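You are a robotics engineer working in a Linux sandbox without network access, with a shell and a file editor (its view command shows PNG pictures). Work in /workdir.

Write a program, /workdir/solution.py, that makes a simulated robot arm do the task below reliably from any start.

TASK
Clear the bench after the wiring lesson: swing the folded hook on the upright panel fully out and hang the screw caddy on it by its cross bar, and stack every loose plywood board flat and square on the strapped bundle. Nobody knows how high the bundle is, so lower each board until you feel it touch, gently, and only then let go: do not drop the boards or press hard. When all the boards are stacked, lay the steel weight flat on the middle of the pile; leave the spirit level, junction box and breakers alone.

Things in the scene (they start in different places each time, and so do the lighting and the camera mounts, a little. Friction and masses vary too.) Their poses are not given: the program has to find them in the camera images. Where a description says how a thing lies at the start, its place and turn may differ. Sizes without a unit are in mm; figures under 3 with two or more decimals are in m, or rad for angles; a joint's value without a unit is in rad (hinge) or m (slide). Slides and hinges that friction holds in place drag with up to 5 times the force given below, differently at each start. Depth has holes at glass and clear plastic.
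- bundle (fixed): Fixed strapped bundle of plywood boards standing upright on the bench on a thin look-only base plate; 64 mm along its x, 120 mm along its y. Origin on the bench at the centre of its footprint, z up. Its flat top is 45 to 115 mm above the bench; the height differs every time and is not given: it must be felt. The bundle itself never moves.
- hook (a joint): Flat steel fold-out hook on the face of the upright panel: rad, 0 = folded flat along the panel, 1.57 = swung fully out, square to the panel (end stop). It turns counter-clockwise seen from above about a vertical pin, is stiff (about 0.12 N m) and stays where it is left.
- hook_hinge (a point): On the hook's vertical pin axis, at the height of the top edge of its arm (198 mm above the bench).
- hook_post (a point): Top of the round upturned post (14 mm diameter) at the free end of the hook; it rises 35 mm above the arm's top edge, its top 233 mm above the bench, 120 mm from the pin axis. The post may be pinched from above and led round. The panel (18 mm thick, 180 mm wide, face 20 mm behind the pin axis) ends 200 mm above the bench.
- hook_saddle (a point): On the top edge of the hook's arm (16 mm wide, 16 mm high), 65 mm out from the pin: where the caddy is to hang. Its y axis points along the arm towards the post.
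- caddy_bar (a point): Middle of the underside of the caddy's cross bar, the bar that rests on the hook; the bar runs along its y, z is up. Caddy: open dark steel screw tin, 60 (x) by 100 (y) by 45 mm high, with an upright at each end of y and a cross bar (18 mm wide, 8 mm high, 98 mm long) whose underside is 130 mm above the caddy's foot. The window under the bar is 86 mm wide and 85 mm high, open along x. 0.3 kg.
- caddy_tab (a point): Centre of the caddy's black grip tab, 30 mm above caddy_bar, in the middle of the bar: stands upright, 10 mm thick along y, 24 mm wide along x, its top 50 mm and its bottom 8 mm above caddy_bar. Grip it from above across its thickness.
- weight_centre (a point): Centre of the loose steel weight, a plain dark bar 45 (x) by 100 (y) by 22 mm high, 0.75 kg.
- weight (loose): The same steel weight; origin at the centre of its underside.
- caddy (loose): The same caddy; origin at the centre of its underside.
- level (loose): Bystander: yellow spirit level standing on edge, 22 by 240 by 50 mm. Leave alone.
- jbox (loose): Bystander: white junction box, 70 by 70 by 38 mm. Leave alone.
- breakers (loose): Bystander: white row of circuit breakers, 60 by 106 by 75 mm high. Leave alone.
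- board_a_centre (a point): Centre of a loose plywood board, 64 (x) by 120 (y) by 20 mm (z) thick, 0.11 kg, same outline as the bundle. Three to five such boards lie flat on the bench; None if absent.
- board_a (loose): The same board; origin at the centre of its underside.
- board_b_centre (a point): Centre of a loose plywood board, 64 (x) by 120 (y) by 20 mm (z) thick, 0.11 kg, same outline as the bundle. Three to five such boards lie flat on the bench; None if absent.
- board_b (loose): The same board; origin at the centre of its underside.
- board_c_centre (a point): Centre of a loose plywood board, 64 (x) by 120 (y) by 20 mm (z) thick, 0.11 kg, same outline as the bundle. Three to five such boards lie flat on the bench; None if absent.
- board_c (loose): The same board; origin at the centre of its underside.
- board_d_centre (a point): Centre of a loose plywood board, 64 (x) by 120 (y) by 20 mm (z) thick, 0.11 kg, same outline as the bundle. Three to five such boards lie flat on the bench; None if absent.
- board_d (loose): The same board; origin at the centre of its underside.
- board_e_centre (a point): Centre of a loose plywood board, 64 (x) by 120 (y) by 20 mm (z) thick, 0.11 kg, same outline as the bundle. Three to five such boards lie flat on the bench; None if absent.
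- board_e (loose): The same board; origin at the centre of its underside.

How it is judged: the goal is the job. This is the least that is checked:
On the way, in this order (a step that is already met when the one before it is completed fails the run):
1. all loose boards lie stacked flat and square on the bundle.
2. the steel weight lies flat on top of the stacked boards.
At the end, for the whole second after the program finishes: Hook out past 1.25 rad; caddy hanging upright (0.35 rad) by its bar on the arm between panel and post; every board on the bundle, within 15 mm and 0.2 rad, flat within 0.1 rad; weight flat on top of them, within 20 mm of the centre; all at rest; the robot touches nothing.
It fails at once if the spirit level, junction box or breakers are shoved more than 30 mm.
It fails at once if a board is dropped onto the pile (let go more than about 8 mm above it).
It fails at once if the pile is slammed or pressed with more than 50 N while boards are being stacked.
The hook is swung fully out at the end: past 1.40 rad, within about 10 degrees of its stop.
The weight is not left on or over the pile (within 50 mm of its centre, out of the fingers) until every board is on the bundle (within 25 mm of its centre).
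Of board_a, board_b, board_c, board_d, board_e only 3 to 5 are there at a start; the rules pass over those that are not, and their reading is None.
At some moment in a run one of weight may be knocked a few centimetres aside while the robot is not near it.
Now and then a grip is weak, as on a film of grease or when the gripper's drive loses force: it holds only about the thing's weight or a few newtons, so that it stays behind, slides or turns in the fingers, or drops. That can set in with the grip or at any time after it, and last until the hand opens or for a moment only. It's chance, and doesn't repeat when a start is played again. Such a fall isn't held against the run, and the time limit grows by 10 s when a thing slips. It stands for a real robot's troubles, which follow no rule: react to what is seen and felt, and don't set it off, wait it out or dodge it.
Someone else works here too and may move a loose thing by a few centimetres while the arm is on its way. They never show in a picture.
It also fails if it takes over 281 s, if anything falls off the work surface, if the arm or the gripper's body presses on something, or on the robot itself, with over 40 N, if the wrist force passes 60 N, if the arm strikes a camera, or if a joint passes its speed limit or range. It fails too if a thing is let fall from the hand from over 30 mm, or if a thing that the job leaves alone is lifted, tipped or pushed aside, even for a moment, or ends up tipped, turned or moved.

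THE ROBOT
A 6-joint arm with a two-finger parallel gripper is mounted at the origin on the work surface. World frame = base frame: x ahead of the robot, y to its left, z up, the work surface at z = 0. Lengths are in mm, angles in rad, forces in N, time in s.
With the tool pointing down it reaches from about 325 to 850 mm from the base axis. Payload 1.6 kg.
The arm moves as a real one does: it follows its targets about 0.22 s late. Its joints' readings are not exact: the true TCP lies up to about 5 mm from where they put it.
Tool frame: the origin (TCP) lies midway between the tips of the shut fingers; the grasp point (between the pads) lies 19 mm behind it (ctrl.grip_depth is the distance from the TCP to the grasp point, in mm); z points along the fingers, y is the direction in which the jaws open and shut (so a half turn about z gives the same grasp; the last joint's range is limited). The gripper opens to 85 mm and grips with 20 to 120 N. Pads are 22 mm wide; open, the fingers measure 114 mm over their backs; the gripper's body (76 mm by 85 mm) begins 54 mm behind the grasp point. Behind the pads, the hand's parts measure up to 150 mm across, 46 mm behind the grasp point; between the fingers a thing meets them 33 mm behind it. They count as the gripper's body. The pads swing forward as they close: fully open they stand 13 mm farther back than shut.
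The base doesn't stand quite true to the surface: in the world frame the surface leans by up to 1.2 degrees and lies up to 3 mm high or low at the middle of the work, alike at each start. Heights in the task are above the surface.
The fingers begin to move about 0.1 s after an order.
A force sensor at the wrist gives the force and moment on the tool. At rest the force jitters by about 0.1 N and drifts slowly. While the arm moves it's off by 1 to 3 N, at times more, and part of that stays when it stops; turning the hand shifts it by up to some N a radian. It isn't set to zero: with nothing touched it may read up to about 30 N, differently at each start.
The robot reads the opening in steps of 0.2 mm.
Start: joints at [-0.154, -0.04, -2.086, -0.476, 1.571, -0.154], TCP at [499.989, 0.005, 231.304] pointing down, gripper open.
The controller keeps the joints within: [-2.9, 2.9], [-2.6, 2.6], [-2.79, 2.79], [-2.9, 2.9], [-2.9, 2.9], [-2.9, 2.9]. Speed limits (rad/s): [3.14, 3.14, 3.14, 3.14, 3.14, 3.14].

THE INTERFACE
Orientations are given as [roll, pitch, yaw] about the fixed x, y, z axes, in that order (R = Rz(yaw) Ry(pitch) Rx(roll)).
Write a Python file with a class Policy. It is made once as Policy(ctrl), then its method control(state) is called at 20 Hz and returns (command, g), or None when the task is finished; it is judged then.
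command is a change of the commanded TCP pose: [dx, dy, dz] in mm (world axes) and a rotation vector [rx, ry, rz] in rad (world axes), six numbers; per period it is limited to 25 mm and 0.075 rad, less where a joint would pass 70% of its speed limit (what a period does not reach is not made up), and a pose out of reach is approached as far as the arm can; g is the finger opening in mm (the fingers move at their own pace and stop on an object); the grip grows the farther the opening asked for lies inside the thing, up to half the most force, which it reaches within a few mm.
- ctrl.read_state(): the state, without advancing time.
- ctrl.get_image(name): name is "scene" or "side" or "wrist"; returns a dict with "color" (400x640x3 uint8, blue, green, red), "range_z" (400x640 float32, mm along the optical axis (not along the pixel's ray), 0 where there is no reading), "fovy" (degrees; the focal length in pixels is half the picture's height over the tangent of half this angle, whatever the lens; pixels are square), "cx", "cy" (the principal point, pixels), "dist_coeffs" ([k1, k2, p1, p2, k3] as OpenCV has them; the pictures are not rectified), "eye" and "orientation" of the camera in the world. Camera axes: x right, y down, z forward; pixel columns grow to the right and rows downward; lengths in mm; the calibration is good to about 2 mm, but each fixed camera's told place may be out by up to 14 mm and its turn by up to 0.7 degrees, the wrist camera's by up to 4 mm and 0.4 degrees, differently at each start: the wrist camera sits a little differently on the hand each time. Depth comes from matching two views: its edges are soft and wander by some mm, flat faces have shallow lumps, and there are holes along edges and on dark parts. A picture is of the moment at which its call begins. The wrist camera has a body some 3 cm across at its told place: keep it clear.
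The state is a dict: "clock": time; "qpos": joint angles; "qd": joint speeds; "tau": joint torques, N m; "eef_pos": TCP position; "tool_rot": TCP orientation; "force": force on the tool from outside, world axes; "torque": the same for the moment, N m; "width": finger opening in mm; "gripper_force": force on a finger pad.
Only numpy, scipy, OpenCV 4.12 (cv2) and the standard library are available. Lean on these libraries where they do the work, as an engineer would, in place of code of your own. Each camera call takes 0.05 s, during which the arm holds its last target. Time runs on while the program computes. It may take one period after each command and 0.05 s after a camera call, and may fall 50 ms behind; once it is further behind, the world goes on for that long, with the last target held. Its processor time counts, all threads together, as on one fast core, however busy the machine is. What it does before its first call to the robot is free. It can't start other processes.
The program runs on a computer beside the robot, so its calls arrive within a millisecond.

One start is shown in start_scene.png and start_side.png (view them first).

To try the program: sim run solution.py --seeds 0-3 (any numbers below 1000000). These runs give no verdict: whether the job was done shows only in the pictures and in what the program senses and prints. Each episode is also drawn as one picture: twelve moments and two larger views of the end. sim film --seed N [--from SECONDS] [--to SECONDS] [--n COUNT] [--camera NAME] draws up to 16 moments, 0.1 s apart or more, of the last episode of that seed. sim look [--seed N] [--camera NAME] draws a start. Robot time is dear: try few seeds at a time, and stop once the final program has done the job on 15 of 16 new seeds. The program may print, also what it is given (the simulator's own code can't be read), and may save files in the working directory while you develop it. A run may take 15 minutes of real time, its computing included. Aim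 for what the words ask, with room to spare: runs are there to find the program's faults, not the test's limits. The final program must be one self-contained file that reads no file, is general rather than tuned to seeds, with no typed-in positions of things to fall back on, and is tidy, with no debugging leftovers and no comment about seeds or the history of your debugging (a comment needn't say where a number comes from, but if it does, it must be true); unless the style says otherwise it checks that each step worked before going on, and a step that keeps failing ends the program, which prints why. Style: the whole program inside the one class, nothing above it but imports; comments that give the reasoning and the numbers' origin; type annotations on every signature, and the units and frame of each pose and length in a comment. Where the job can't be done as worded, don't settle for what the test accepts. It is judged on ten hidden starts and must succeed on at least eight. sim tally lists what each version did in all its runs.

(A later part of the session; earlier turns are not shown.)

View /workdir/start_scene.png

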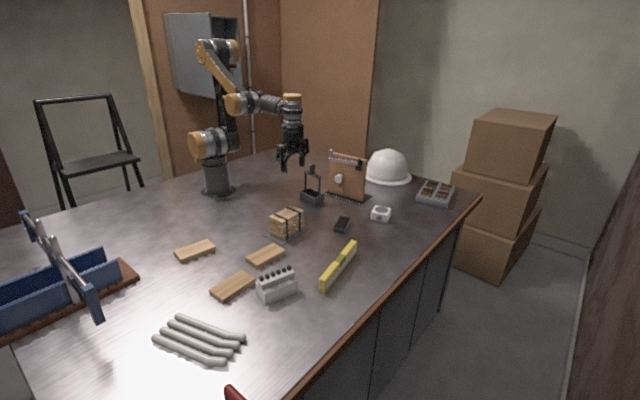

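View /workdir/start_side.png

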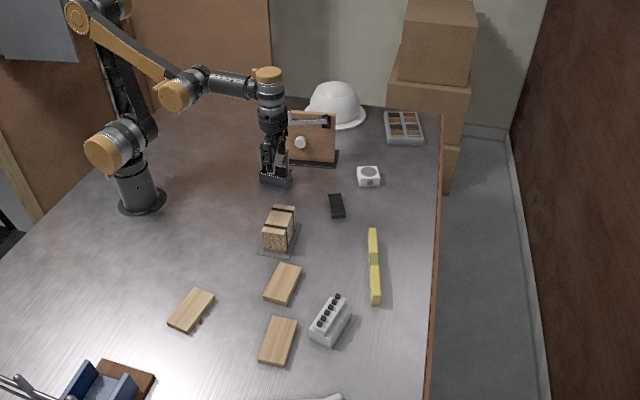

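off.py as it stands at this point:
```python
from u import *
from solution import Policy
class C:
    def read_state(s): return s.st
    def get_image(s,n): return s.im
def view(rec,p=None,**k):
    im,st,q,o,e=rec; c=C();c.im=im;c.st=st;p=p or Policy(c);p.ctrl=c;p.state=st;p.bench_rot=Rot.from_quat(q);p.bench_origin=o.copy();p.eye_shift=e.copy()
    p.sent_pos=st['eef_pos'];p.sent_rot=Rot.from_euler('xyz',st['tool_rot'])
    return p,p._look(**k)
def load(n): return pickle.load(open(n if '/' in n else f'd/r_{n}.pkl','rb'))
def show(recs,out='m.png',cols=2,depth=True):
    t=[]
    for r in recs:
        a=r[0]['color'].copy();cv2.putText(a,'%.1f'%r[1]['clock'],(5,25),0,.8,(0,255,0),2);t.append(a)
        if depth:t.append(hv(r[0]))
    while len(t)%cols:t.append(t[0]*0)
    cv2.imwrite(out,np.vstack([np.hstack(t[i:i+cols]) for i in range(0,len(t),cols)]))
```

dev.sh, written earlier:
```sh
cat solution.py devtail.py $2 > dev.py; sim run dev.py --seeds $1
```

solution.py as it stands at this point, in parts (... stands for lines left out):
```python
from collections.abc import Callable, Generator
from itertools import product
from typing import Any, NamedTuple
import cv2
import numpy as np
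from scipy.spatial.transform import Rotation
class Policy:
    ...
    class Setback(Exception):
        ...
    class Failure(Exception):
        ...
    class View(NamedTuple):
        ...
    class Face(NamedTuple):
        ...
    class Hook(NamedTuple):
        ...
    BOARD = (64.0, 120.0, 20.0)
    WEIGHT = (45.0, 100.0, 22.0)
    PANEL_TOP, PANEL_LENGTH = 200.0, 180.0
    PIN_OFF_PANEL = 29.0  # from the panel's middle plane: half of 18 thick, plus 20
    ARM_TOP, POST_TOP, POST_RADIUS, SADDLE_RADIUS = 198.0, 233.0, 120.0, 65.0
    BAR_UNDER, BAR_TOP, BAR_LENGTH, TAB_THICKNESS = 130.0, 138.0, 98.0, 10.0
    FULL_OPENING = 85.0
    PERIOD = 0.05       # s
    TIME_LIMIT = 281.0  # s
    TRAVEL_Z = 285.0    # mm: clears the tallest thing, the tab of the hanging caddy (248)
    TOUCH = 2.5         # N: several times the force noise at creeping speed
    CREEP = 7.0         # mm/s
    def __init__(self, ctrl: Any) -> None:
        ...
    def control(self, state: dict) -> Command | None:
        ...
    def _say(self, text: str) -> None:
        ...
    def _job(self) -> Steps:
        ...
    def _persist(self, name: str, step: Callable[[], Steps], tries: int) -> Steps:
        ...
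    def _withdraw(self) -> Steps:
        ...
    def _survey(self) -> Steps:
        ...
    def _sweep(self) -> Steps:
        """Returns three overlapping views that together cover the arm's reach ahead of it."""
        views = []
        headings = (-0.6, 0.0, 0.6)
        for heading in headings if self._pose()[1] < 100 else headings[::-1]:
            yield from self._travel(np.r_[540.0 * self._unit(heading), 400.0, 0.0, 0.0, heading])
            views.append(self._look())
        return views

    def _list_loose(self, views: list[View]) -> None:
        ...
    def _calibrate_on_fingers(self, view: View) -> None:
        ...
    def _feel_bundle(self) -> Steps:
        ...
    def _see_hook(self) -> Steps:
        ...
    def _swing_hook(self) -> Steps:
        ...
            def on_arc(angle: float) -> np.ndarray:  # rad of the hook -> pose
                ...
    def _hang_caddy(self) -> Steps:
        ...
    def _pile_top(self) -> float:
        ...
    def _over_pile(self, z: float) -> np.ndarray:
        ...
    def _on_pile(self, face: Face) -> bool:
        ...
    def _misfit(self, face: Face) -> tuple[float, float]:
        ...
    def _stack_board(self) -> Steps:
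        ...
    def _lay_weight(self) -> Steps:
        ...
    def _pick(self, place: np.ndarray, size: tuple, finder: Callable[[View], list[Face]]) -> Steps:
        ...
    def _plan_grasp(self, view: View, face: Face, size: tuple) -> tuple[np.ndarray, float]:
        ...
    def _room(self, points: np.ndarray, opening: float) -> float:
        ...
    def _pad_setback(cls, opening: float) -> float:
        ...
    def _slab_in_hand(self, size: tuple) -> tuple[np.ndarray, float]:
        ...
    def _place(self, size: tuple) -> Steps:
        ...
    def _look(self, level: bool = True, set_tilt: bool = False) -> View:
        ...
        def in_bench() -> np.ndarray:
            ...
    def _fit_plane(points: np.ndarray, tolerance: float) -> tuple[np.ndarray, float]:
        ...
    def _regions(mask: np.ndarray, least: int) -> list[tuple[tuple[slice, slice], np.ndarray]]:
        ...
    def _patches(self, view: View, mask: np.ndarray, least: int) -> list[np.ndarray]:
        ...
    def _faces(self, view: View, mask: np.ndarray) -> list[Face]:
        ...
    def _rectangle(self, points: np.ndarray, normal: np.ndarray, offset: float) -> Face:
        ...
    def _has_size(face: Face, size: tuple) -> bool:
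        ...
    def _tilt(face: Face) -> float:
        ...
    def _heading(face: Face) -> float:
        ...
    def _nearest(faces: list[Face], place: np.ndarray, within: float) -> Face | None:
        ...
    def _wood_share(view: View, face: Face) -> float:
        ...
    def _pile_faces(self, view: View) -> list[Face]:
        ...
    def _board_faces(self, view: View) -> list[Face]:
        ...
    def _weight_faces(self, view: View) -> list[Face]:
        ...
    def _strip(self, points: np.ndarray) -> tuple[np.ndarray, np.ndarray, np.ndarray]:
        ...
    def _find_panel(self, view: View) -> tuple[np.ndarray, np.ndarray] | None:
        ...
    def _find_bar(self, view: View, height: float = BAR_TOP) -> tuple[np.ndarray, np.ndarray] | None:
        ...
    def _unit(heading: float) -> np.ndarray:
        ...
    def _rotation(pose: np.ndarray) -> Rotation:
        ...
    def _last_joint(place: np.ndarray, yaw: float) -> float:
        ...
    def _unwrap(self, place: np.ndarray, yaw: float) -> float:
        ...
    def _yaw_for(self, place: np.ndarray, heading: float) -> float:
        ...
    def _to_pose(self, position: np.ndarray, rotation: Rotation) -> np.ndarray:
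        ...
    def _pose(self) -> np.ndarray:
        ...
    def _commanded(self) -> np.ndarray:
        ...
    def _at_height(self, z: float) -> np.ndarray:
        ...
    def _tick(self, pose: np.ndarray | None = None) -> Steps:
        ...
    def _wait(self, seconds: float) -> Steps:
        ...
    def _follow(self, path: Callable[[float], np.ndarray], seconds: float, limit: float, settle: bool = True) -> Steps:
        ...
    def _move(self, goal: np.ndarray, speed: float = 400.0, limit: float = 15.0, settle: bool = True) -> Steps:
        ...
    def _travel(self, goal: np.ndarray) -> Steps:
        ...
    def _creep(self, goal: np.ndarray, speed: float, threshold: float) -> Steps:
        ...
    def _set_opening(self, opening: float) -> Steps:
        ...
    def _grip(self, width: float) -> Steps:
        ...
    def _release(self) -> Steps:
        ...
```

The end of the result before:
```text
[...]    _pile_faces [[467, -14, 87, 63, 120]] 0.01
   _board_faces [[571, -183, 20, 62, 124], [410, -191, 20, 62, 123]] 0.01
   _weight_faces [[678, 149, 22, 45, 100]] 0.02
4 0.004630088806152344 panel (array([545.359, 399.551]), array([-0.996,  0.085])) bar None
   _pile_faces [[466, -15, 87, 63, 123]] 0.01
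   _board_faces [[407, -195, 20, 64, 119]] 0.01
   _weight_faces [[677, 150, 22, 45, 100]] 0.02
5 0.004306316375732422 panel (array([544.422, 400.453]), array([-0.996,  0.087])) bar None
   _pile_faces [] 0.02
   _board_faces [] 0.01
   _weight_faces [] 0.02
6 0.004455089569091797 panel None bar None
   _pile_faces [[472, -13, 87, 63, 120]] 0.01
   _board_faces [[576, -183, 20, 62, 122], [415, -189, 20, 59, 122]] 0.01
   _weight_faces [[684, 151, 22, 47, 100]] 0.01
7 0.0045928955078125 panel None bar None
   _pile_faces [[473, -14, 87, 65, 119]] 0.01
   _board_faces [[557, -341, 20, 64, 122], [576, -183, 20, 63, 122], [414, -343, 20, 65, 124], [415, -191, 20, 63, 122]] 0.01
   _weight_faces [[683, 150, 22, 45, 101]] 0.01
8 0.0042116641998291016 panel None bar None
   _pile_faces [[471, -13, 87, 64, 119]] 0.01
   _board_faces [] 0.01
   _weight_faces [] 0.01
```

```bash
cd /workdir; sed -i 's/540.0 \* self._unit(heading), 400.0/580.0 * self._unit(heading), 450.0/' solution.py; time sh dev.sh 1-2
```

```text
seed 1: ran (33.57 s, 0.17 s of it while the program computed)
  peaks (forces smoothed over 0.04 s; joint_speed as a share of its limit): {'wrist_N': 27.73, 'joint_speed': 0.59}
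  printed:
       7.7 s  5 boards to stack
      14.2 s  bundle 67 mm high; camera off by [1.6 3.5 1.2] mm
      31.6 s  hook: the hook's post is not seen
      31.9 s  hook: the hook's post is not seen
      32.1 s  hook: the hook's post is not seen
      32.3 s  giving up: hook went wrong 3 times, at last: the hook's post is not seen
    saved d/r_22389933.pkl
seed 2: ran (122.71 s, 0.26 s of it while the program computed)
  peaks (forces smoothed over 0.04 s; joint_speed as a share of its limit): {'wrist_N': 24.45, 'joint_speed': 0.46}; upsets: ['weight knocked at 47.3 s', 'board_a was moved 19 mm at 54.6 s']
  printed:
       7.7 s  4 boards to stack
      14.1 s  bundle 87 mm high; camera off by [3.  0.3 0.1] mm
      30.8 s  hook out at 1.56 rad
      46.0 s  caddy touch True -0.1
      48.8 s  hook 1.57 None [594.39040776 302.15850401]
      51.9 s  grasp room 54.0 opening 85.0 pose [ 419.1  -189.48   -2.47   -0.      0.      1.4 ] size [ 59.5 118.4]
      57.0 s  in hand (array([ 0.17590318, -0.        , -2.16111687]), 0.0042691002495082305)
      58.7 s  in hand [ 0.3 -0.  -2.2] 0.003
      61.3 s  touch True -0.3
      63.1 s  board 1: 1.4 mm and 0.005 rad off, 0.0
      65.0 s  grasp room 69.3 opening 85.0 pose [ 580.59 -181.3    -2.51    0.      0.      1.59] size [ 62.1 119.1]
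      70.5 s  in hand (array([ 0.1185895 , -0.        , -2.03190349]), 0.0038218976777699854)
      72.3 s  in hand [ 0.1 -0.  -2.1] 0.003
      74.9 s  touch True -0.3
      76.6 s  board 2: 1.0 mm and 0.006 rad off, 0.0
      79.0 s  grasp room 61.3 opening 85.0 pose [ 4.2237e+02 -3.4294e+02 -2.4000e+00  1.0000e-02 -0.0000e+00  1.7300e+00] size [ 63.5 119.7]
      84.8 s  in hand (array([ 0.30786832, -0.        , -2.0344506 ]), -0.00045606044273466164)
      87.5 s  in hand [ 0.3 -0.  -2.1] -0.001
      90.0 s  touch True -0.2
      91.7 s  board 3: 1.1 mm and 0.004 rad off, 0.1
      94.0 s  grasp room 26.4 opening 85.0 pose [ 582.44 -348.61   -2.57   -0.      0.      1.57] size [ 62.2 119.3]
      99.6 s  in hand (array([ 0.16674267, -0.        , -2.17436034]), 0.00370052482393911)
     102.4 s  in hand [ 0.2 -0.  -2.3] 0.003
     105.1 s  touch True -0.9
     106.8 s  board 4: 1.4 mm and 0.003 rad off, 0.0
     108.6 s  grasp room 67.3 opening 85.0 pose [718.69 128.17   1.35  -0.    -0.     1.71] size [44.2 99.6]
     114.7 s  in hand (array([-0.16710137,  0.        ,  1.30557518]), -0.005136378087712314)
     117.1 s  in hand [-0.1  0.   1.2] -0.005
     119.5 s  touch True 0.4
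     121.3 s  weight (1.6869064846736768, 0.004493635372044613) 22.2
     121.3 s  done
    saved d/r_22395703.pkl
seed 1 drawn, picture: /workdir/pics/film_4_1.png
seed 2 drawn, picture: /workdir/pics/film_4_2.png
2 run

real	1m21.564s
user	0m0.028s
sys	0m0.000s
```

View /workdir/pics/film_4_2.png

```bash
cd /workdir; cat > a3.py <<'E'
from off import *
a,la=load('22389933');b,lb=load('22395703')
show([a[5],a[6]]+b[6:11],cols=4)
F=np.array([l[0]['force'] for l in lb]);t=np.array([l[0]['clock'] for l in lb])
for t0,t1 in((12.3,14.8),(21,28.5),(44.3,46.6),(59.6,62),(118,120.2)):
  i=np.where((t>t0)&(t<t1))[0];print()
  for k in i[::(3 if t0==21 else 1)]: print('%.2f'%t[k],(F[k]-F[i[0]]).round(1),lb[k][0]['eef_pos'].round(1),(lb[k][1]-lb[k][0]['eef_pos']).round(1),round(lb[k][0]['width'],1),round(lb[k][0]['gripper_force'],1))
E
python3 a3.py
```

View /workdir/m.png

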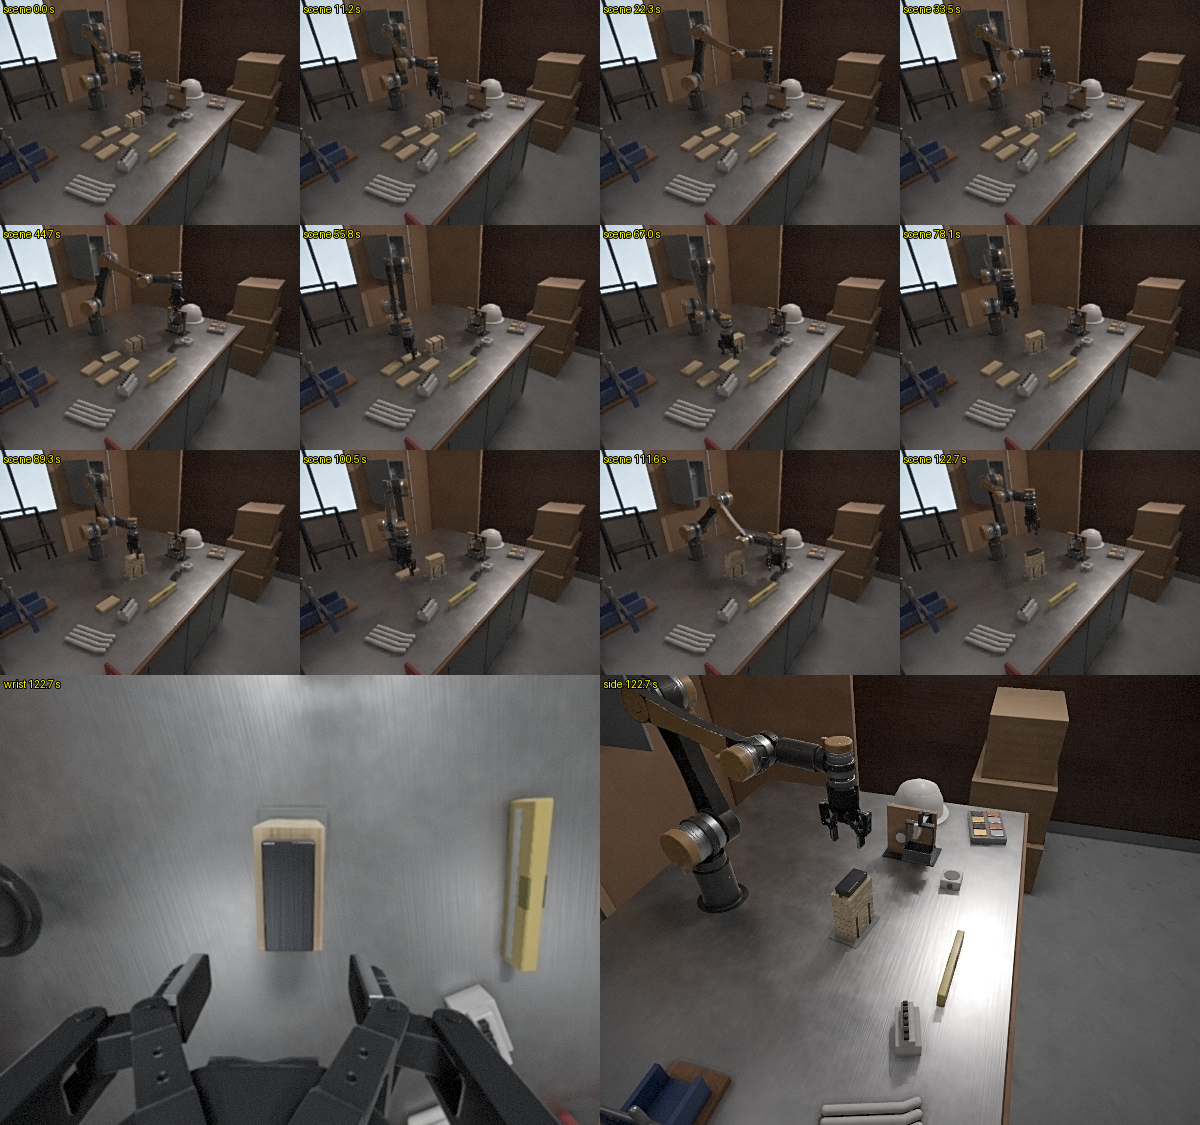

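```text

12.32 [0. 0. 0.] [473.7 -14.1  99.6] [-0.1  0.1 -0.7] 0.0 0.0
12.38 [ 0.1  0.2 -0. ] [473.7 -14.1  99.6] [-0.1  0.1 -0.9] 0.0 0.0
12.43 [ 0.2  0.3 -0. ] [473.7 -14.1  99.5] [-0.1  0.1 -1.2] 0.0 0.0
12.47 [-0.1 -0.   0.1] [473.7 -14.1  99.4] [-0.1  0.1 -1.5] 0.0 0.0
12.53 [ 0.2 -0.2  0.2] [473.6 -14.1  99.2] [-0.1  0.1 -1.6] 0.0 0.0
12.57 [0.2 0.  0.1] [473.6 -14.1  98.9] [-0.1  0.1 -1.7] 0.0 0.0
12.62 [-0.1 -0.1  0.2] [473.6 -14.1  98.7] [-0.1  0.1 -1.8] 0.0 0.0
12.68 [-0.1 -0.1  0.2] [473.6 -14.1  98.4] [-0.   0.1 -1.8] 0.0 0.0
12.72 [ 0.3 -0.2  0.3] [473.6 -14.1  98. ] [-0.   0.1 -1.8] 0.0 0.0
12.78 [0.1 0.3 0.1] [473.6 -14.1  97.7] [-0.   0.1 -1.9] 0.0 0.0
12.82 [-0.2  0.   0.4] [473.6 -14.1  97.4] [-0.   0.1 -1.9] 0.0 0.0
12.88 [-0.2  0.1  0.2] [473.6 -14.1  97. ] [-0.   0.  -1.9] 0.0 0.0
12.93 [-0.2 -0.1  0.3] [473.6 -14.   96.7] [-0.   0.  -1.9] 0.0 0.0
12.97 [-0.3  0.   0.2] [473.5 -14.   96.3] [-0.   0.  -1.9] 0.0 0.0
13.03 [-0.   0.1  0.4] [473.5 -14.   96. ] [-0.  -0.  -1.9] 0.0 0.0
13.07 [ 0.1 -0.2  0.4] [473.5 -14.   95.6] [-0.  -0.  -1.9] 0.0 0.0
13.12 [0.  0.2 0.3] [473.5 -14.   95.3] [-0.  -0.  -1.9] 0.0 0.0
13.18 [-0.1 -0.1  0.3] [473.5 -14.   95. ] [-0.  -0.  -1.9] 0.0 0.0
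13.22 [-0.2  0.1  0.2] [473.5 -14.   94.6] [-0.  -0.  -1.9] 0.0 0.0
13.28 [-0.1  0.3  0.5] [473.5 -14.   94.3] [-0.  -0.  -1.9] 0.0 0.0
13.32 [-0.1 -0.   0.2] [473.5 -14.   93.9] [-0.  -0.  -1.9] 0.0 0.0
13.38 [0.1 0.  0. ] [473.5 -14.   93.6] [-0.  -0.  -1.9] 0.0 0.0
13.43 [-0.2 -0.2  0.2] [473.5 -14.   93.2] [-0.  -0.  -1.9] 0.0 0.0
13.47 [ 0. -0.  0.] [473.5 -14.   92.9] [-0.  -0.  -1.9] 0.0 0.0
13.53 [-0.1  0.   0.3] [473.5 -14.   92.5] [-0.  -0.  -1.9] 0.0 0.0
13.57 [-0.2 -0.   0. ] [473.5 -14.1  92.2] [-0.   0.  -1.9] 0.0 0.0
13.62 [0.  0.  0.2] [473.5 -14.1  91.8] [-0.   0.  -1.9] 0.0 0.0
13.68 [0.2 0.1 0.2] [473.5 -14.1  91.5] [-0.   0.  -1.9] 0.0 0.0
13.72 [-0.   0.1 -0.2] [473.5 -14.1  91.2] [-0.   0.  -1.9] 0.0 0.0
13.78 [0.4 0.3 0.2] [473.5 -14.1  90.8] [-0.   0.  -1.9] 0.0 0.0
13.82 [ 0.2 -0.3 -0. ] [473.5 -14.1  90.5] [-0.   0.  -1.9] 0.0 0.0
13.88 [ 0.   0.1 -0. ] [473.5 -14.1  90.1] [-0.   0.  -1.9] 0.0 0.0
13.93 [0.4 0.3 0. ] [473.4 -14.1  89.8] [-0.   0.  -1.9] 0.0 0.0
13.97 [ 0.1  0.1 -0.1] [473.4 -14.1  89.4] [-0.   0.  -1.9] 0.0 0.0
14.03 [-5.9  0.8  7.9] [473.5 -14.1  89.3] [-0.  0. -0.] 0.0 4.0
14.07 [-11.    0.8  14.5] [473.7 -14.1  89.2] [-0.1  0.   0.7] 0.0 7.1
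14.12 [-13.2   0.4  16.2] [473.7 -14.1  89.2] [-0.1 -0.   4.2] 0.0 8.1
14.18 [-13.1   0.7  16.5] [473.7 -14.1  89.2] [ 0.  0. 11.] 0.0 8.1
14.22 [-8.7  0.3 10.5] [473.6 -14.1  89.3] [ 0.2  0.  20. ] 0.0 5.2
14.28 [-0.2 -0.1 -0.9] [472.8 -14.   89.4] [ 1.2 -0.1 28.8] 0.0 0.0
14.32 [-0.1  0.5 -1.5] [471.8 -13.8  90.9] [ 2.3 -0.3 34.2] 0.0 0.0
14.38 [ 0.3 -0.3 -0.8] [472.  -13.8  95.1] [ 2.2 -0.3 33.4] 0.0 0.0
14.43 [ 0.2 -0.3 -0.3] [472.4 -13.9 101. ] [ 1.8 -0.2 28.2] 0.0 0.0
14.47 [-0.2 -0.2  0.3] [472.9 -14.  107.4] [ 1.3 -0.1 22.2] 0.0 0.0
14.53 [-0.7  0.   0.1] [473.4 -14.  113.3] [ 0.9 -0.  18.5] 0.0 0.0
14.57 [-0.3  0.3  0.7] [473.6 -14.  118. ] [ 0.7 -0.1 19. ] 0.0 0.0
14.62 [-0.2  0.2  0.4] [473.5 -13.8 121.4] [ 0.9 -0.3 24.2] 6.0 0.0
14.68 [-0.1  0.4 -0.2] [473.4 -13.6 124.4] [ 1.2 -0.4 33.3] 13.4 0.0
14.72 [-0.1  0.2 -0.2] [473.4 -13.6 127.8] [ 1.5 -0.4 44.9] 20.8 0.0
14.78 [-0.5  0.4 -0.3] [473.4 -13.8 132.5] [ 1.8 -0.3 57.4] 28.2 0.0

21.02 [0. 0. 0.] [486.1 359.8 244.8] [ -0.3   0.  -10.9] 44.9 0.0
21.18 [-0.6 -0.5 -0.1] [486.  359.9 238.9] [ -0.2  -0.  -12.4] 44.9 0.0
21.32 [-0.2 -0.4 -0.1] [485.9 359.9 232. ] [ -0.2  -0.  -12.1] 44.9 0.0
21.48 [-0.3 -0.7 -0.2] [485.7 359.8 225. ] [ -0.2  -0.  -10.1] 44.9 0.0
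21.62 [-0.4 -0.5 -0.4] [485.6 359.8 219. ] [-0.1  0.  -6.8] 44.9 0.0
21.77 [-0.4 -0.8 -0.4] [485.6 359.8 214.8] [-0.1  0.  -3.3] 44.9 0.0
21.93 [-0.2 -0.8 -0.4] [485.5 359.8 212.6] [-0.   0.  -1.2] 44.9 0.0
22.07 [ 0.1 -1.1 -0.6] [485.6 359.8 211.8] [-0.1 -0.  -0.4] 44.9 0.0
22.23 [ 0.1 -0.8 -0.4] [485.5 359.8 211.6] [-0.  -0.  -0.2] 24.1 0.0
22.38 [ 0.  -1.  -0.4] [486.4 358.4 211.4] [-0.9  1.4  0. ] 17.0 0.0
22.52 [ 1.1 -3.1 -0.6] [486.4 358.5 211.5] [-0.9  1.2 -0. ] 17.0 1.1
22.68 [ 2.4 -4.2 -0.7] [486.4 358.6 211.5] [-0.8  0.5 -0. ] 17.0 1.6
22.82 [ 3.5 -4.4 -0.4] [486.3 358.7 211.5] [-0.7 -1.2 -0. ] 17.0 1.9
22.98 [ 2.1 -4.1  2.5] [486.  358.8 211.1] [-0.1 -4.1  0.3] 17.0 1.8
23.12 [-0.5 -0.8 -0. ] [484.3 358.3 210.1] [ 2.1 -7.8  1.4] 17.0 0.0
23.27 [-0.3 -0.5 -0.5] [484.1 356.  210.6] [  3.2 -11.1   0.8] 17.0 0.0
23.43 [-1.9  3.3 -1.4] [484.7 351.4 210.7] [  4.1 -13.5   0.7] 17.0 2.1
23.57 [-2.9  3.4 -0.7] [485.7 345.5 210.7] [  5.4 -15.8   0.6] 17.0 2.2
23.73 [-4.7  2.9 -0. ] [487.3 338.4 210.7] [  7.1 -17.8   0.6] 17.0 2.3
23.88 [-5.5  2.6  0.2] [489.8 330.2 210.7] [  9.1 -19.3   0.6] 17.0 2.3
24.02 [-6.2  2.3  0.2] [493.5 321.1 210.6] [ 11.2 -20.    0.5] 17.0 2.3
24.18 [-5.4  2.4  0.8] [498.3 311.5 210.5] [ 13.2 -19.9   0.5] 17.0 2.3
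24.32 [-3.   3.5 -1. ] [504.2 301.7 210.5] [ 15.2 -19.    0.4] 17.0 2.2
24.48 [-1.   4.1 -1.7] [510.8 292.3 210.6] [ 17.1 -17.5   0.2] 17.0 2.0
24.62 [-4.2  2.1 -1. ] [518.8 283.6 210.5] [ 18.  -15.5   0.2] 17.0 2.2
24.77 [-5.1  1.1 -0.2] [527.4 275.7 210.4] [ 18.2 -13.2   0.1] 17.0 2.3
24.93 [-5.9  0.8 -0.1] [536.2 269.  210.3] [ 17.6 -10.8   0.1] 17.0 2.3
25.07 [-5.7 -0.1  0.2] [544.8 263.6 210.2] [16.4 -8.6  0.1] 17.0 2.3
25.23 [-5.6  0.2  0.1] [552.8 259.4 210.1] [14.6 -6.7  0.1] 17.0 2.2
25.38 [-5.8  0.1  0.2] [560.  256.3 210. ] [12.4 -5.2  0.1] 17.0 2.2
25.52 [-5.2 -0.1  0.6] [565.9 254.1 209.9] [10.1 -3.9  0.1] 17.0 2.2
25.68 [-4.8  0.6 -0.5] [570.8 252.5 209.9] [ 7.5 -2.9  0.1] 17.0 2.1
25.82 [-4.6  2.  -1.4] [575.  251.3 209.8] [ 4.6 -2.   0.2] 17.0 2.0
25.98 [-3.8  3.1 -2.2] [577.6 250.5 209.8] [ 2.3 -1.3  0.2] 17.0 1.9
26.12 [-3.8  4.  -2.5] [579.  250.1 209.8] [ 1.  -0.9  0.1] 17.0 1.9
26.27 [-3.9  4.3 -2.2] [579.6 249.7 210. ] [ 0.4 -0.5 -0. ] 17.0 1.9
26.43 [-4.   4.4 -2.2] [579.9 249.5 210.1] [ 0.1 -0.2 -0.1] 17.0 1.9
26.57 [-3.6  4.3 -2.1] [580.  249.3 210.1] [-0.  -0.1 -0.1] 17.0 1.9
26.73 [-4.1  4.2 -2.1] [580.  249.3 210.1] [-0.  -0.1 -0.1] 17.0 1.9
26.88 [-4.1  3.9 -2. ] [580.  249.3 210.1] [ 1.7 -0.3 -0.2] 17.0 1.9
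27.02 [-3.9  4.1 -2.1] [580.9 249.1 210.1] [ 2.7 -0.3 -0.2] 17.0 1.9
27.18 [-3.9  3.9 -1.5] [582.4 248.9 210.1] [ 3.  -0.2 -0.2] 17.0 1.9
27.32 [-4.4  3.3 -1. ] [584.1 248.6 210. ] [ 3.  -0.1 -0.2] 17.0 1.9
27.48 [-4.3  2.5 -1. ] [585.9 248.3 210. ] [ 3.  -0.1 -0.2] 17.0 2.0
27.62 [-4.5  1.9 -0.6] [587.7 248.  210. ] [ 3.  -0.  -0.2] 17.0 2.0
27.77 [-4.6  1.5 -0.2] [589.5 247.8 209.9] [ 3.  -0.  -0.2] 17.0 2.0
27.93 [-4.8  1.1 -0.4] [591.3 247.6 209.9] [ 3.  -0.  -0.2] 17.0 2.0
28.07 [-4.7  0.8  0.3] [593.  247.4 209.9] [ 3.  -0.  -0.2] 17.0 2.0
28.23 [-4.6  0.3  0.7] [594.8 247.3 209.9] [ 3.  -0.1 -0.2] 17.0 2.0
28.38 [-4.6  0.6  0.7] [596.6 247.2 209.8] [ 3.  -0.2 -0.2] 17.0 2.0

44.33 [0. 0. 0.] [598.6 302.6 224.7] [-0.1 -0.  -1.2] 9.1 60.8
44.38 [-0.1 -0.2  0.2] [598.6 302.6 224.6] [-0.1 -0.  -1.5] 9.1 60.8
44.42 [-0.2  0.1  0.2] [598.6 302.6 224.4] [-0.1 -0.  -1.6] 9.1 60.8
44.48 [-0.1 -0.3  0.2] [598.6 302.6 224.2] [-0.1 -0.  -1.7] 9.1 60.8
44.52 [-0.  -0.5  0.3] [598.5 302.6 223.9] [-0.1  0.  -1.8] 9.1 60.8
44.58 [-0.4 -0.2  0.2] [598.5 302.6 223.6] [-0.1  0.  -1.8] 9.1 60.8
44.62 [-0.3  0.   0.2] [598.5 302.6 223.2] [-0.1  0.  -1.8] 9.1 60.8
44.67 [-0.1  0.1  0.2] [598.5 302.6 222.9] [-0.1  0.  -1.9] 9.1 60.8
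44.73 [-0.2  0.1  0.2] [598.5 302.6 222.6] [-0.1  0.  -1.9] 9.1 60.8
44.77 [ 0.2 -0.1  0.5] [598.5 302.6 222.2] [-0.1  0.  -1.9] 9.1 60.8
44.83 [-0.1 -0.1  0.4] [598.5 302.6 221.9] [-0.1  0.  -1.9] 9.1 60.8
44.88 [-0.3  0.1  0.3] [598.5 302.6 221.5] [-0.1  0.  -1.9] 9.1 60.8
44.92 [-0.3 -0.3  0.5] [598.5 302.6 221.2] [-0.1  0.  -1.9] 9.1 60.8
44.98 [-0.3 -0.3  0.2] [598.5 302.6 220.8] [-0.1  0.  -1.9] 9.1 60.8
45.02 [-0.1 -0.1  0. ] [598.5 302.6 220.5] [-0.1  0.  -1.9] 9.1 60.8
45.08 [-0.1 -0.1  0.3] [598.5 302.6 220.1] [-0.1  0.  -1.9] 9.1 60.8
45.12 [-0.1  0.1  0.4] [598.5 302.6 219.8] [-0.1  0.  -1.9] 9.1 60.8
45.17 [-0.1 -0.1  0.2] [598.5 302.6 219.5] [-0.1  0.  -1.9] 9.1 60.8
45.23 [-0.4 -0.1  0.3] [598.5 302.6 219.1] [-0.1  0.  -1.9] 9.1 60.8
45.27 [-0.3 -0.2  0.1] [598.5 302.6 218.8] [-0.1  0.  -1.9] 9.1 60.8
45.33 [-0.3  0.1  0.2] [598.5 302.6 218.4] [-0.1  0.  -1.9] 9.1 60.8
45.38 [ 0. -0.  0.] [598.5 302.6 218.1] [-0.1  0.  -1.9] 9.1 60.8
45.42 [ 0.1 -0.1  0.3] [598.4 302.6 217.7] [-0.1  0.  -1.9] 9.1 60.8
45.48 [-0.4  0.   0. ] [598.4 302.6 217.4] [-0.1  0.  -1.9] 9.1 60.8
45.52 [ 0.1 -0.3  0.2] [598.4 302.6 217. ] [-0.1  0.  -1.9] 9.1 60.8
45.58 [ 0.1 -0.2  0.3] [598.4 302.6 216.7] [-0.  -0.  -1.9] 9.1 60.8
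45.62 [-0.1 -0.3  0.4] [598.4 302.6 216.3] [-0.  -0.  -1.9] 9.1 60.8
45.67 [-0.1 -0.4  0.1] [598.4 302.7 216. ] [-0.  -0.  -1.9] 9.1 60.8
45.73 [ 0.1 -0.4 -0.1] [598.4 302.6 215.6] [-0.  -0.  -1.9] 9.1 60.8
45.77 [-0.1 -0.4  0.4] [598.4 302.6 215.3] [-0.  -0.  -1.9] 9.1 60.8
45.83 [-0.2 -0.1  0.3] [598.4 302.6 214.9] [-0.  -0.  -1.9] 9.1 60.8
45.88 [-0.1 -0.1  0.3] [598.4 302.6 214.6] [-0.  -0.  -1.9] 9.1 60.8
45.92 [-0.3 -0.1  1. ] [598.5 302.7 214.4] [-0.1 -0.1 -2.1] 9.1 61.0
45.98 [-0.5 -0.3  2.8] [598.6 302.7 214.4] [-0.  0. -0.] 9.1 61.1
46.02 [-0.9 -0.3  4.4] [598.8 302.8 214.4] [-0.1 -0.1  0. ] 9.1 61.3
46.08 [-0.6 -0.6  4.6] [598.8 302.8 214.4] [-0.2 -0.1  0. ] 9.1 61.4
46.12 [-0.8 -0.4  4.6] [598.8 302.8 214.4] [-0.2 -0.1  0. ] 9.1 61.4
46.17 [ 0.1 -0.3  3.9] [598.8 302.8 214.3] [-0.2 -0.1  0.1] 15.1 0.0
46.23 [0.1 0.1 3.3] [598.8 302.8 214.3] [-0.2 -0.1  0.2] 22.5 0.0
46.27 [ 0.  -0.3  3.6] [598.8 302.8 214.3] [-0.2 -0.1  0.1] 29.9 0.0
46.33 [ 0.1 -0.3  3.8] [598.8 302.8 214.3] [-0.2 -0.1  0.1] 33.9 0.0
46.38 [ 0.1 -0.2  3.7] [598.8 302.8 214.3] [-0.2 -0.1  0.1] 34.2 0.0
46.42 [ 0.2 -0.2  3.7] [598.8 302.8 214.2] [-0.1 -0.1  0.2] 34.2 0.0
46.48 [ 0.1 -0.3  3.9] [598.7 302.7 214.2] [-0.1 -0.   0.3] 34.2 0.0
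46.52 [0.3 0.  3.4] [598.6 302.7 214.1] [ 0.  -0.   1.1] 34.2 0.0
46.58 [ 0.2 -0.2  3.5] [598.6 302.7 214.1] [0.1 0.  2.8] 34.2 0.0

59.62 [0. 0. 0.] [473.5 -15.2  96.3] [-0.   0.9 -0.4] 62.6 66.7
59.67 [ 0.1  0.1 -0. ] [473.5 -15.1  96.2] [-0.   0.7 -0.3] 62.6 66.7
59.73 [-0.1  0.2  0.2] [473.5 -14.9  96.1] [-0.   0.6 -0.3] 62.6 66.7
59.77 [0.1 0.4 0. ] [473.5 -14.8  96. ] [-0.   0.5 -0.2] 62.6 66.7
59.83 [-0.2 -0.   0.2] [473.5 -14.8  96. ] [-0.   0.4 -0.5] 62.6 66.7
59.88 [0.2 0.1 0.2] [473.5 -14.7  96. ] [-0.   0.3 -0.8] 62.6 66.7
59.92 [0.1 0.1 0.1] [473.5 -14.6  95.9] [-0.   0.2 -1.1] 62.6 66.7
59.98 [0.1 0.2 0. ] [473.5 -14.5  95.8] [-0.1  0.2 -1.4] 62.6 66.7
60.02 [-0.1  0.3 -0.2] [473.5 -14.5  95.7] [-0.1  0.1 -1.6] 62.6 66.7
60.08 [-0.4  0.4 -0.1] [473.5 -14.4  95.4] [-0.1  0.1 -1.7] 62.6 66.7
60.12 [-0.4  0.3  0. ] [473.5 -14.4  95.2] [-0.   0.1 -1.7] 62.6 66.7
60.17 [-0.4  0.3  0. ] [473.5 -14.4  94.9] [-0.   0.  -1.8] 62.6 66.7
60.23 [-0.1  0.3  0.1] [473.4 -14.4  94.5] [-0.   0.  -1.8] 62.6 66.7
60.27 [-0.3  0.   0. ] [473.4 -14.4  94.2] [-0.   0.  -1.8] 62.6 66.7
60.33 [-0.4  0.2  0.3] [473.4 -14.3  93.9] [-0.   0.  -1.8] 62.6 66.7
60.38 [-0.  -0.1  0.1] [473.4 -14.3  93.6] [-0.   0.  -1.8] 62.6 66.7
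60.42 [-0.1  0.   0.4] [473.4 -14.3  93.2] [-0.  -0.  -1.8] 62.6 66.7
60.48 [-0.   0.1  0.1] [473.4 -14.3  92.9] [-0.  -0.  -1.8] 62.6 66.7
60.52 [-0.1  0.2  0.1] [473.4 -14.3  92.5] [-0.  -0.  -1.9] 62.6 66.7
60.58 [0.1 0.1 0.1] [473.4 -14.3  92.2] [-0.  -0.  -1.9] 62.6 66.7
60.62 [-0.1  0.3 -0. ] [473.4 -14.3  91.9] [-0.  -0.  -1.9] 62.6 66.7
60.67 [ 0.1  0.3 -0.1] [473.4 -14.3  91.5] [-0.  -0.  -1.9] 62.6 66.7
60.73 [0.1 0.2 0. ] [473.4 -14.3  91.2] [-0.  -0.  -1.9] 62.6 66.7
60.77 [-0.   0.  -0.1] [473.4 -14.3  90.8] [-0.  -0.  -1.9] 62.6 66.7
60.83 [-0.   0.3  0.1] [473.4 -14.3  90.5] [-0.  -0.  -1.9] 62.6 66.7
60.88 [-0.2  0.1  0.2] [473.4 -14.3  90.2] [-0.  -0.  -1.9] 62.6 66.7
60.92 [-0.   0.   0.2] [473.4 -14.3  89.8] [-0.  -0.  -1.9] 62.6 66.7
60.98 [-0.3  0.1 -0. ] [473.4 -14.3  89.5] [-0.  -0.  -1.9] 62.6 66.7
61.02 [-0.2  0.1 -0.1] [473.4 -14.3  89.1] [-0.  -0.  -1.9] 62.6 66.7
61.08 [-0.3 -0.3  0. ] [473.4 -14.3  88.8] [-0.  -0.  -1.9] 62.6 66.7
61.12 [-0.1 -0.1 -0.2] [473.4 -14.3  88.4] [-0.  -0.  -1.9] 62.6 66.7
61.17 [ 0.1  0.1 -0.2] [473.3 -14.3  88.1] [-0.  -0.  -1.9] 62.6 66.7
61.23 [-0.2  0.3  0.2] [473.3 -14.3  87.8] [-0.  -0.  -1.9] 62.6 66.7
61.27 [-1.5  0.2  3.8] [473.4 -14.3  87.5] [ 0.  0. -0.] 62.6 67.2
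61.33 [-1.9  0.3  6.2] [473.7 -14.3  87.5] [-0.3  0.  -0. ] 62.6 67.4
61.38 [-2.6  0.5  7.7] [473.9 -14.3  87.5] [-0.5  0.  -0. ] 62.6 67.6
61.42 [-2.4  0.3  7.3] [473.9 -14.3  87.5] [-0.5  0.  -0. ] 62.6 67.6
61.48 [0.4 0.  1.5] [473.7 -14.3  87.4] [-0.3 -0.   0.1] 68.4 0.0
61.52 [0.  0.1 1.4] [473.7 -14.3  87.4] [-0.3 -0.   0.1] 75.3 0.0
61.58 [-0.1  0.1  1.3] [473.7 -14.3  87.3] [-0.2 -0.   0.2] 81.7 0.0
61.62 [ 0.1 -0.   1.3] [473.5 -14.2  87.2] [-0.1 -0.1  0.3] 84.8 0.0
61.67 [0.1 0.2 0.9] [473.4 -14.2  87.1] [ 0.  -0.1  0.5] 85.1 0.0
61.73 [0.1 0.2 1.1] [473.3 -14.2  87. ] [ 0.1 -0.1  0.5] 85.1 0.0
61.77 [-0.2  0.1  1.2] [473.3 -14.2  86.9] [ 0.2 -0.1  0.9] 85.1 0.0
61.83 [0.  0.2 1.2] [473.2 -14.2  86.9] [ 0.2 -0.1  3.2] 85.1 0.0
61.88 [-0.   0.2  1.2] [473.2 -14.2  86.8] [ 0.4 -0.1  8.3] 85.1 0.0
61.92 [-0.1  0.1  0.9] [473.  -14.2  86.9] [ 0.7 -0.1 16.7] 85.1 0.0
61.98 [0.  0.4 0.7] [472.6 -14.1  87.5] [ 1.2 -0.2 27.9] 85.1 0.0

118.03 [0. 0. 0.] [474.9 -14.4 178.8] [-0.   0.5 -0.3] 43.7 66.0
118.08 [-0.4  0.2 -0.2] [474.9 -14.4 178.7] [-0.   0.4 -0.6] 43.7 66.0
118.12 [-0.2  0.2  0. ] [474.9 -14.4 178.7] [-0.   0.4 -0.9] 43.7 66.0
118.17 [-0.1  0.1 -0. ] [474.9 -14.4 178.6] [-0.   0.4 -1.2] 43.7 66.0
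118.22 [-0.2 -0.1  0.2] [474.9 -14.4 178.5] [-0.1  0.4 -1.4] 43.7 66.0
118.28 [-0.1  0.  -0.1] [474.9 -14.4 178.3] [-0.1  0.4 -1.6] 43.7 66.0
118.33 [-0.2  0.3 -0. ] [474.9 -14.3 178.1] [-0.   0.4 -1.7] 43.7 66.0
118.38 [-0.1  0.2 -0.2] [474.9 -14.3 177.8] [-0.   0.4 -1.7] 43.7 66.0
118.42 [ 0.1 -0.3 -0.1] [474.8 -14.3 177.5] [-0.   0.4 -1.8] 43.7 66.0
118.47 [-0.  -0.3 -0.3] [474.8 -14.3 177.2] [-0.   0.4 -1.8] 43.7 66.0
118.53 [ 0.1  0.3 -0.3] [474.8 -14.3 176.9] [-0.   0.4 -1.8] 43.7 66.0
118.58 [ 0.  -0.  -0.4] [474.8 -14.3 176.5] [-0.   0.4 -1.8] 43.7 66.0
118.62 [-0.  -0.  -0.1] [474.8 -14.3 176.2] [-0.   0.3 -1.8] 43.7 66.0
118.67 [-0.1  0.2  0.4] [474.8 -14.2 175.9] [-0.   0.3 -1.8] 43.7 66.0
118.72 [ 0.1 -0.  -0. ] [474.8 -14.2 175.5] [-0.   0.2 -1.8] 43.7 66.0
118.78 [ 0.2 -0.2 -0.1] [474.8 -14.1 175.2] [-0.   0.2 -1.9] 43.7 66.0
118.83 [-0.   0.1 -0. ] [474.8 -14.1 174.9] [-0.   0.1 -1.9] 43.7 66.0
118.88 [ 0.  -0.1  0.3] [474.8 -14.1 174.5] [-0.   0.1 -1.9] 43.7 66.0
118.92 [-0.  -0.1  0. ] [474.8 -14.  174.2] [-0.   0.1 -1.9] 43.7 66.0
118.97 [0.2 0.1 0.1] [474.8 -14.  173.8] [-0.   0.  -1.9] 43.7 66.0
119.03 [-0.2 -0.1 -0.2] [474.8 -14.  173.5] [-0.   0.  -1.9] 43.7 66.0
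119.08 [ 0.2  0.1 -0.1] [474.8 -14.  173.1] [-0.   0.  -1.9] 43.7 66.0
119.12 [ 0.1  0.3 -0.1] [474.8 -14.  172.8] [-0.  -0.  -1.9] 43.7 66.0
119.17 [ 0.2 -0.1 -0.1] [474.8 -14.  172.5] [-0.  -0.  -1.9] 43.7 66.0
119.22 [-0.1  0.   0.1] [474.8 -13.9 172.1] [-0.  -0.  -1.9] 43.7 66.0
119.28 [ 0.5 -0.1 -0. ] [474.8 -13.9 171.8] [-0.  -0.  -1.9] 43.7 66.0
119.33 [ 0.3 -0.1  0. ] [474.8 -13.9 171.4] [-0.  -0.  -1.9] 43.7 66.0
119.38 [0.1 0.2 0.1] [474.7 -13.9 171.1] [-0.  -0.  -1.9] 43.7 66.0
119.42 [-0.4  0.2  1.3] [474.9 -14.  170.9] [-0.2 -0.  -2. ] 43.7 66.1
119.47 [-0.5  0.2  3.2] [475.1 -14.  170.9] [ 0. -0.  0.] 43.7 66.4
119.53 [-0.9 -0.   5.5] [475.3 -14.  170.8] [-0.2  0.   0. ] 43.7 66.6
119.58 [-1.3  0.3  6.6] [475.4 -14.  170.8] [-0.4  0.1  0. ] 43.7 66.7
119.62 [-1.4  0.1  6.1] [475.4 -14.  170.8] [-0.4  0.1  0. ] 43.7 66.7
119.67 [ 0.7 -0.2  9.3] [475.6 -14.1 171. ] [-0.5  0.1 -0.1] 49.5 0.0
119.72 [ 0.2 -0.3  8.3] [475.6 -14.1 170.9] [-0.5  0.1 -0.1] 56.9 0.0
119.78 [ 0.1 -0.2  7.4] [475.5 -14.1 170.9] [-0.5  0.1 -0. ] 64.1 0.0
119.83 [-0.3 -0.1  7.3] [475.5 -14.1 170.8] [-0.4  0.1  0. ] 68.6 0.0
119.88 [ 0.  -0.   7.5] [475.4 -14.1 170.8] [-0.3  0.1  0.1] 68.8 0.0
119.92 [ 0.  -0.1  7.6] [475.3 -14.  170.7] [-0.2  0.1  0.2] 68.8 0.0
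119.97 [0.1 0.  7.3] [475.2 -14.  170.6] [-0.1  0.   0.6] 68.8 0.0
120.03 [-0.3 -0.2  7.6] [475.1 -14.  170.5] [0.  0.  2.9] 68.8 0.0
120.08 [-0.1 -0.2  7.4] [475.  -14.  170.4] [0.2 0.  8. ] 68.8 0.0
120.12 [ 0.2 -0.1  7.4] [474.8 -13.9 170.4] [ 0.5 -0.  16.4] 68.8 0.0
120.17 [-0.1 -0.4  6.9] [474.4 -13.9 170.7] [ 1.1 -0.1 27.5] 68.8 0.0
```

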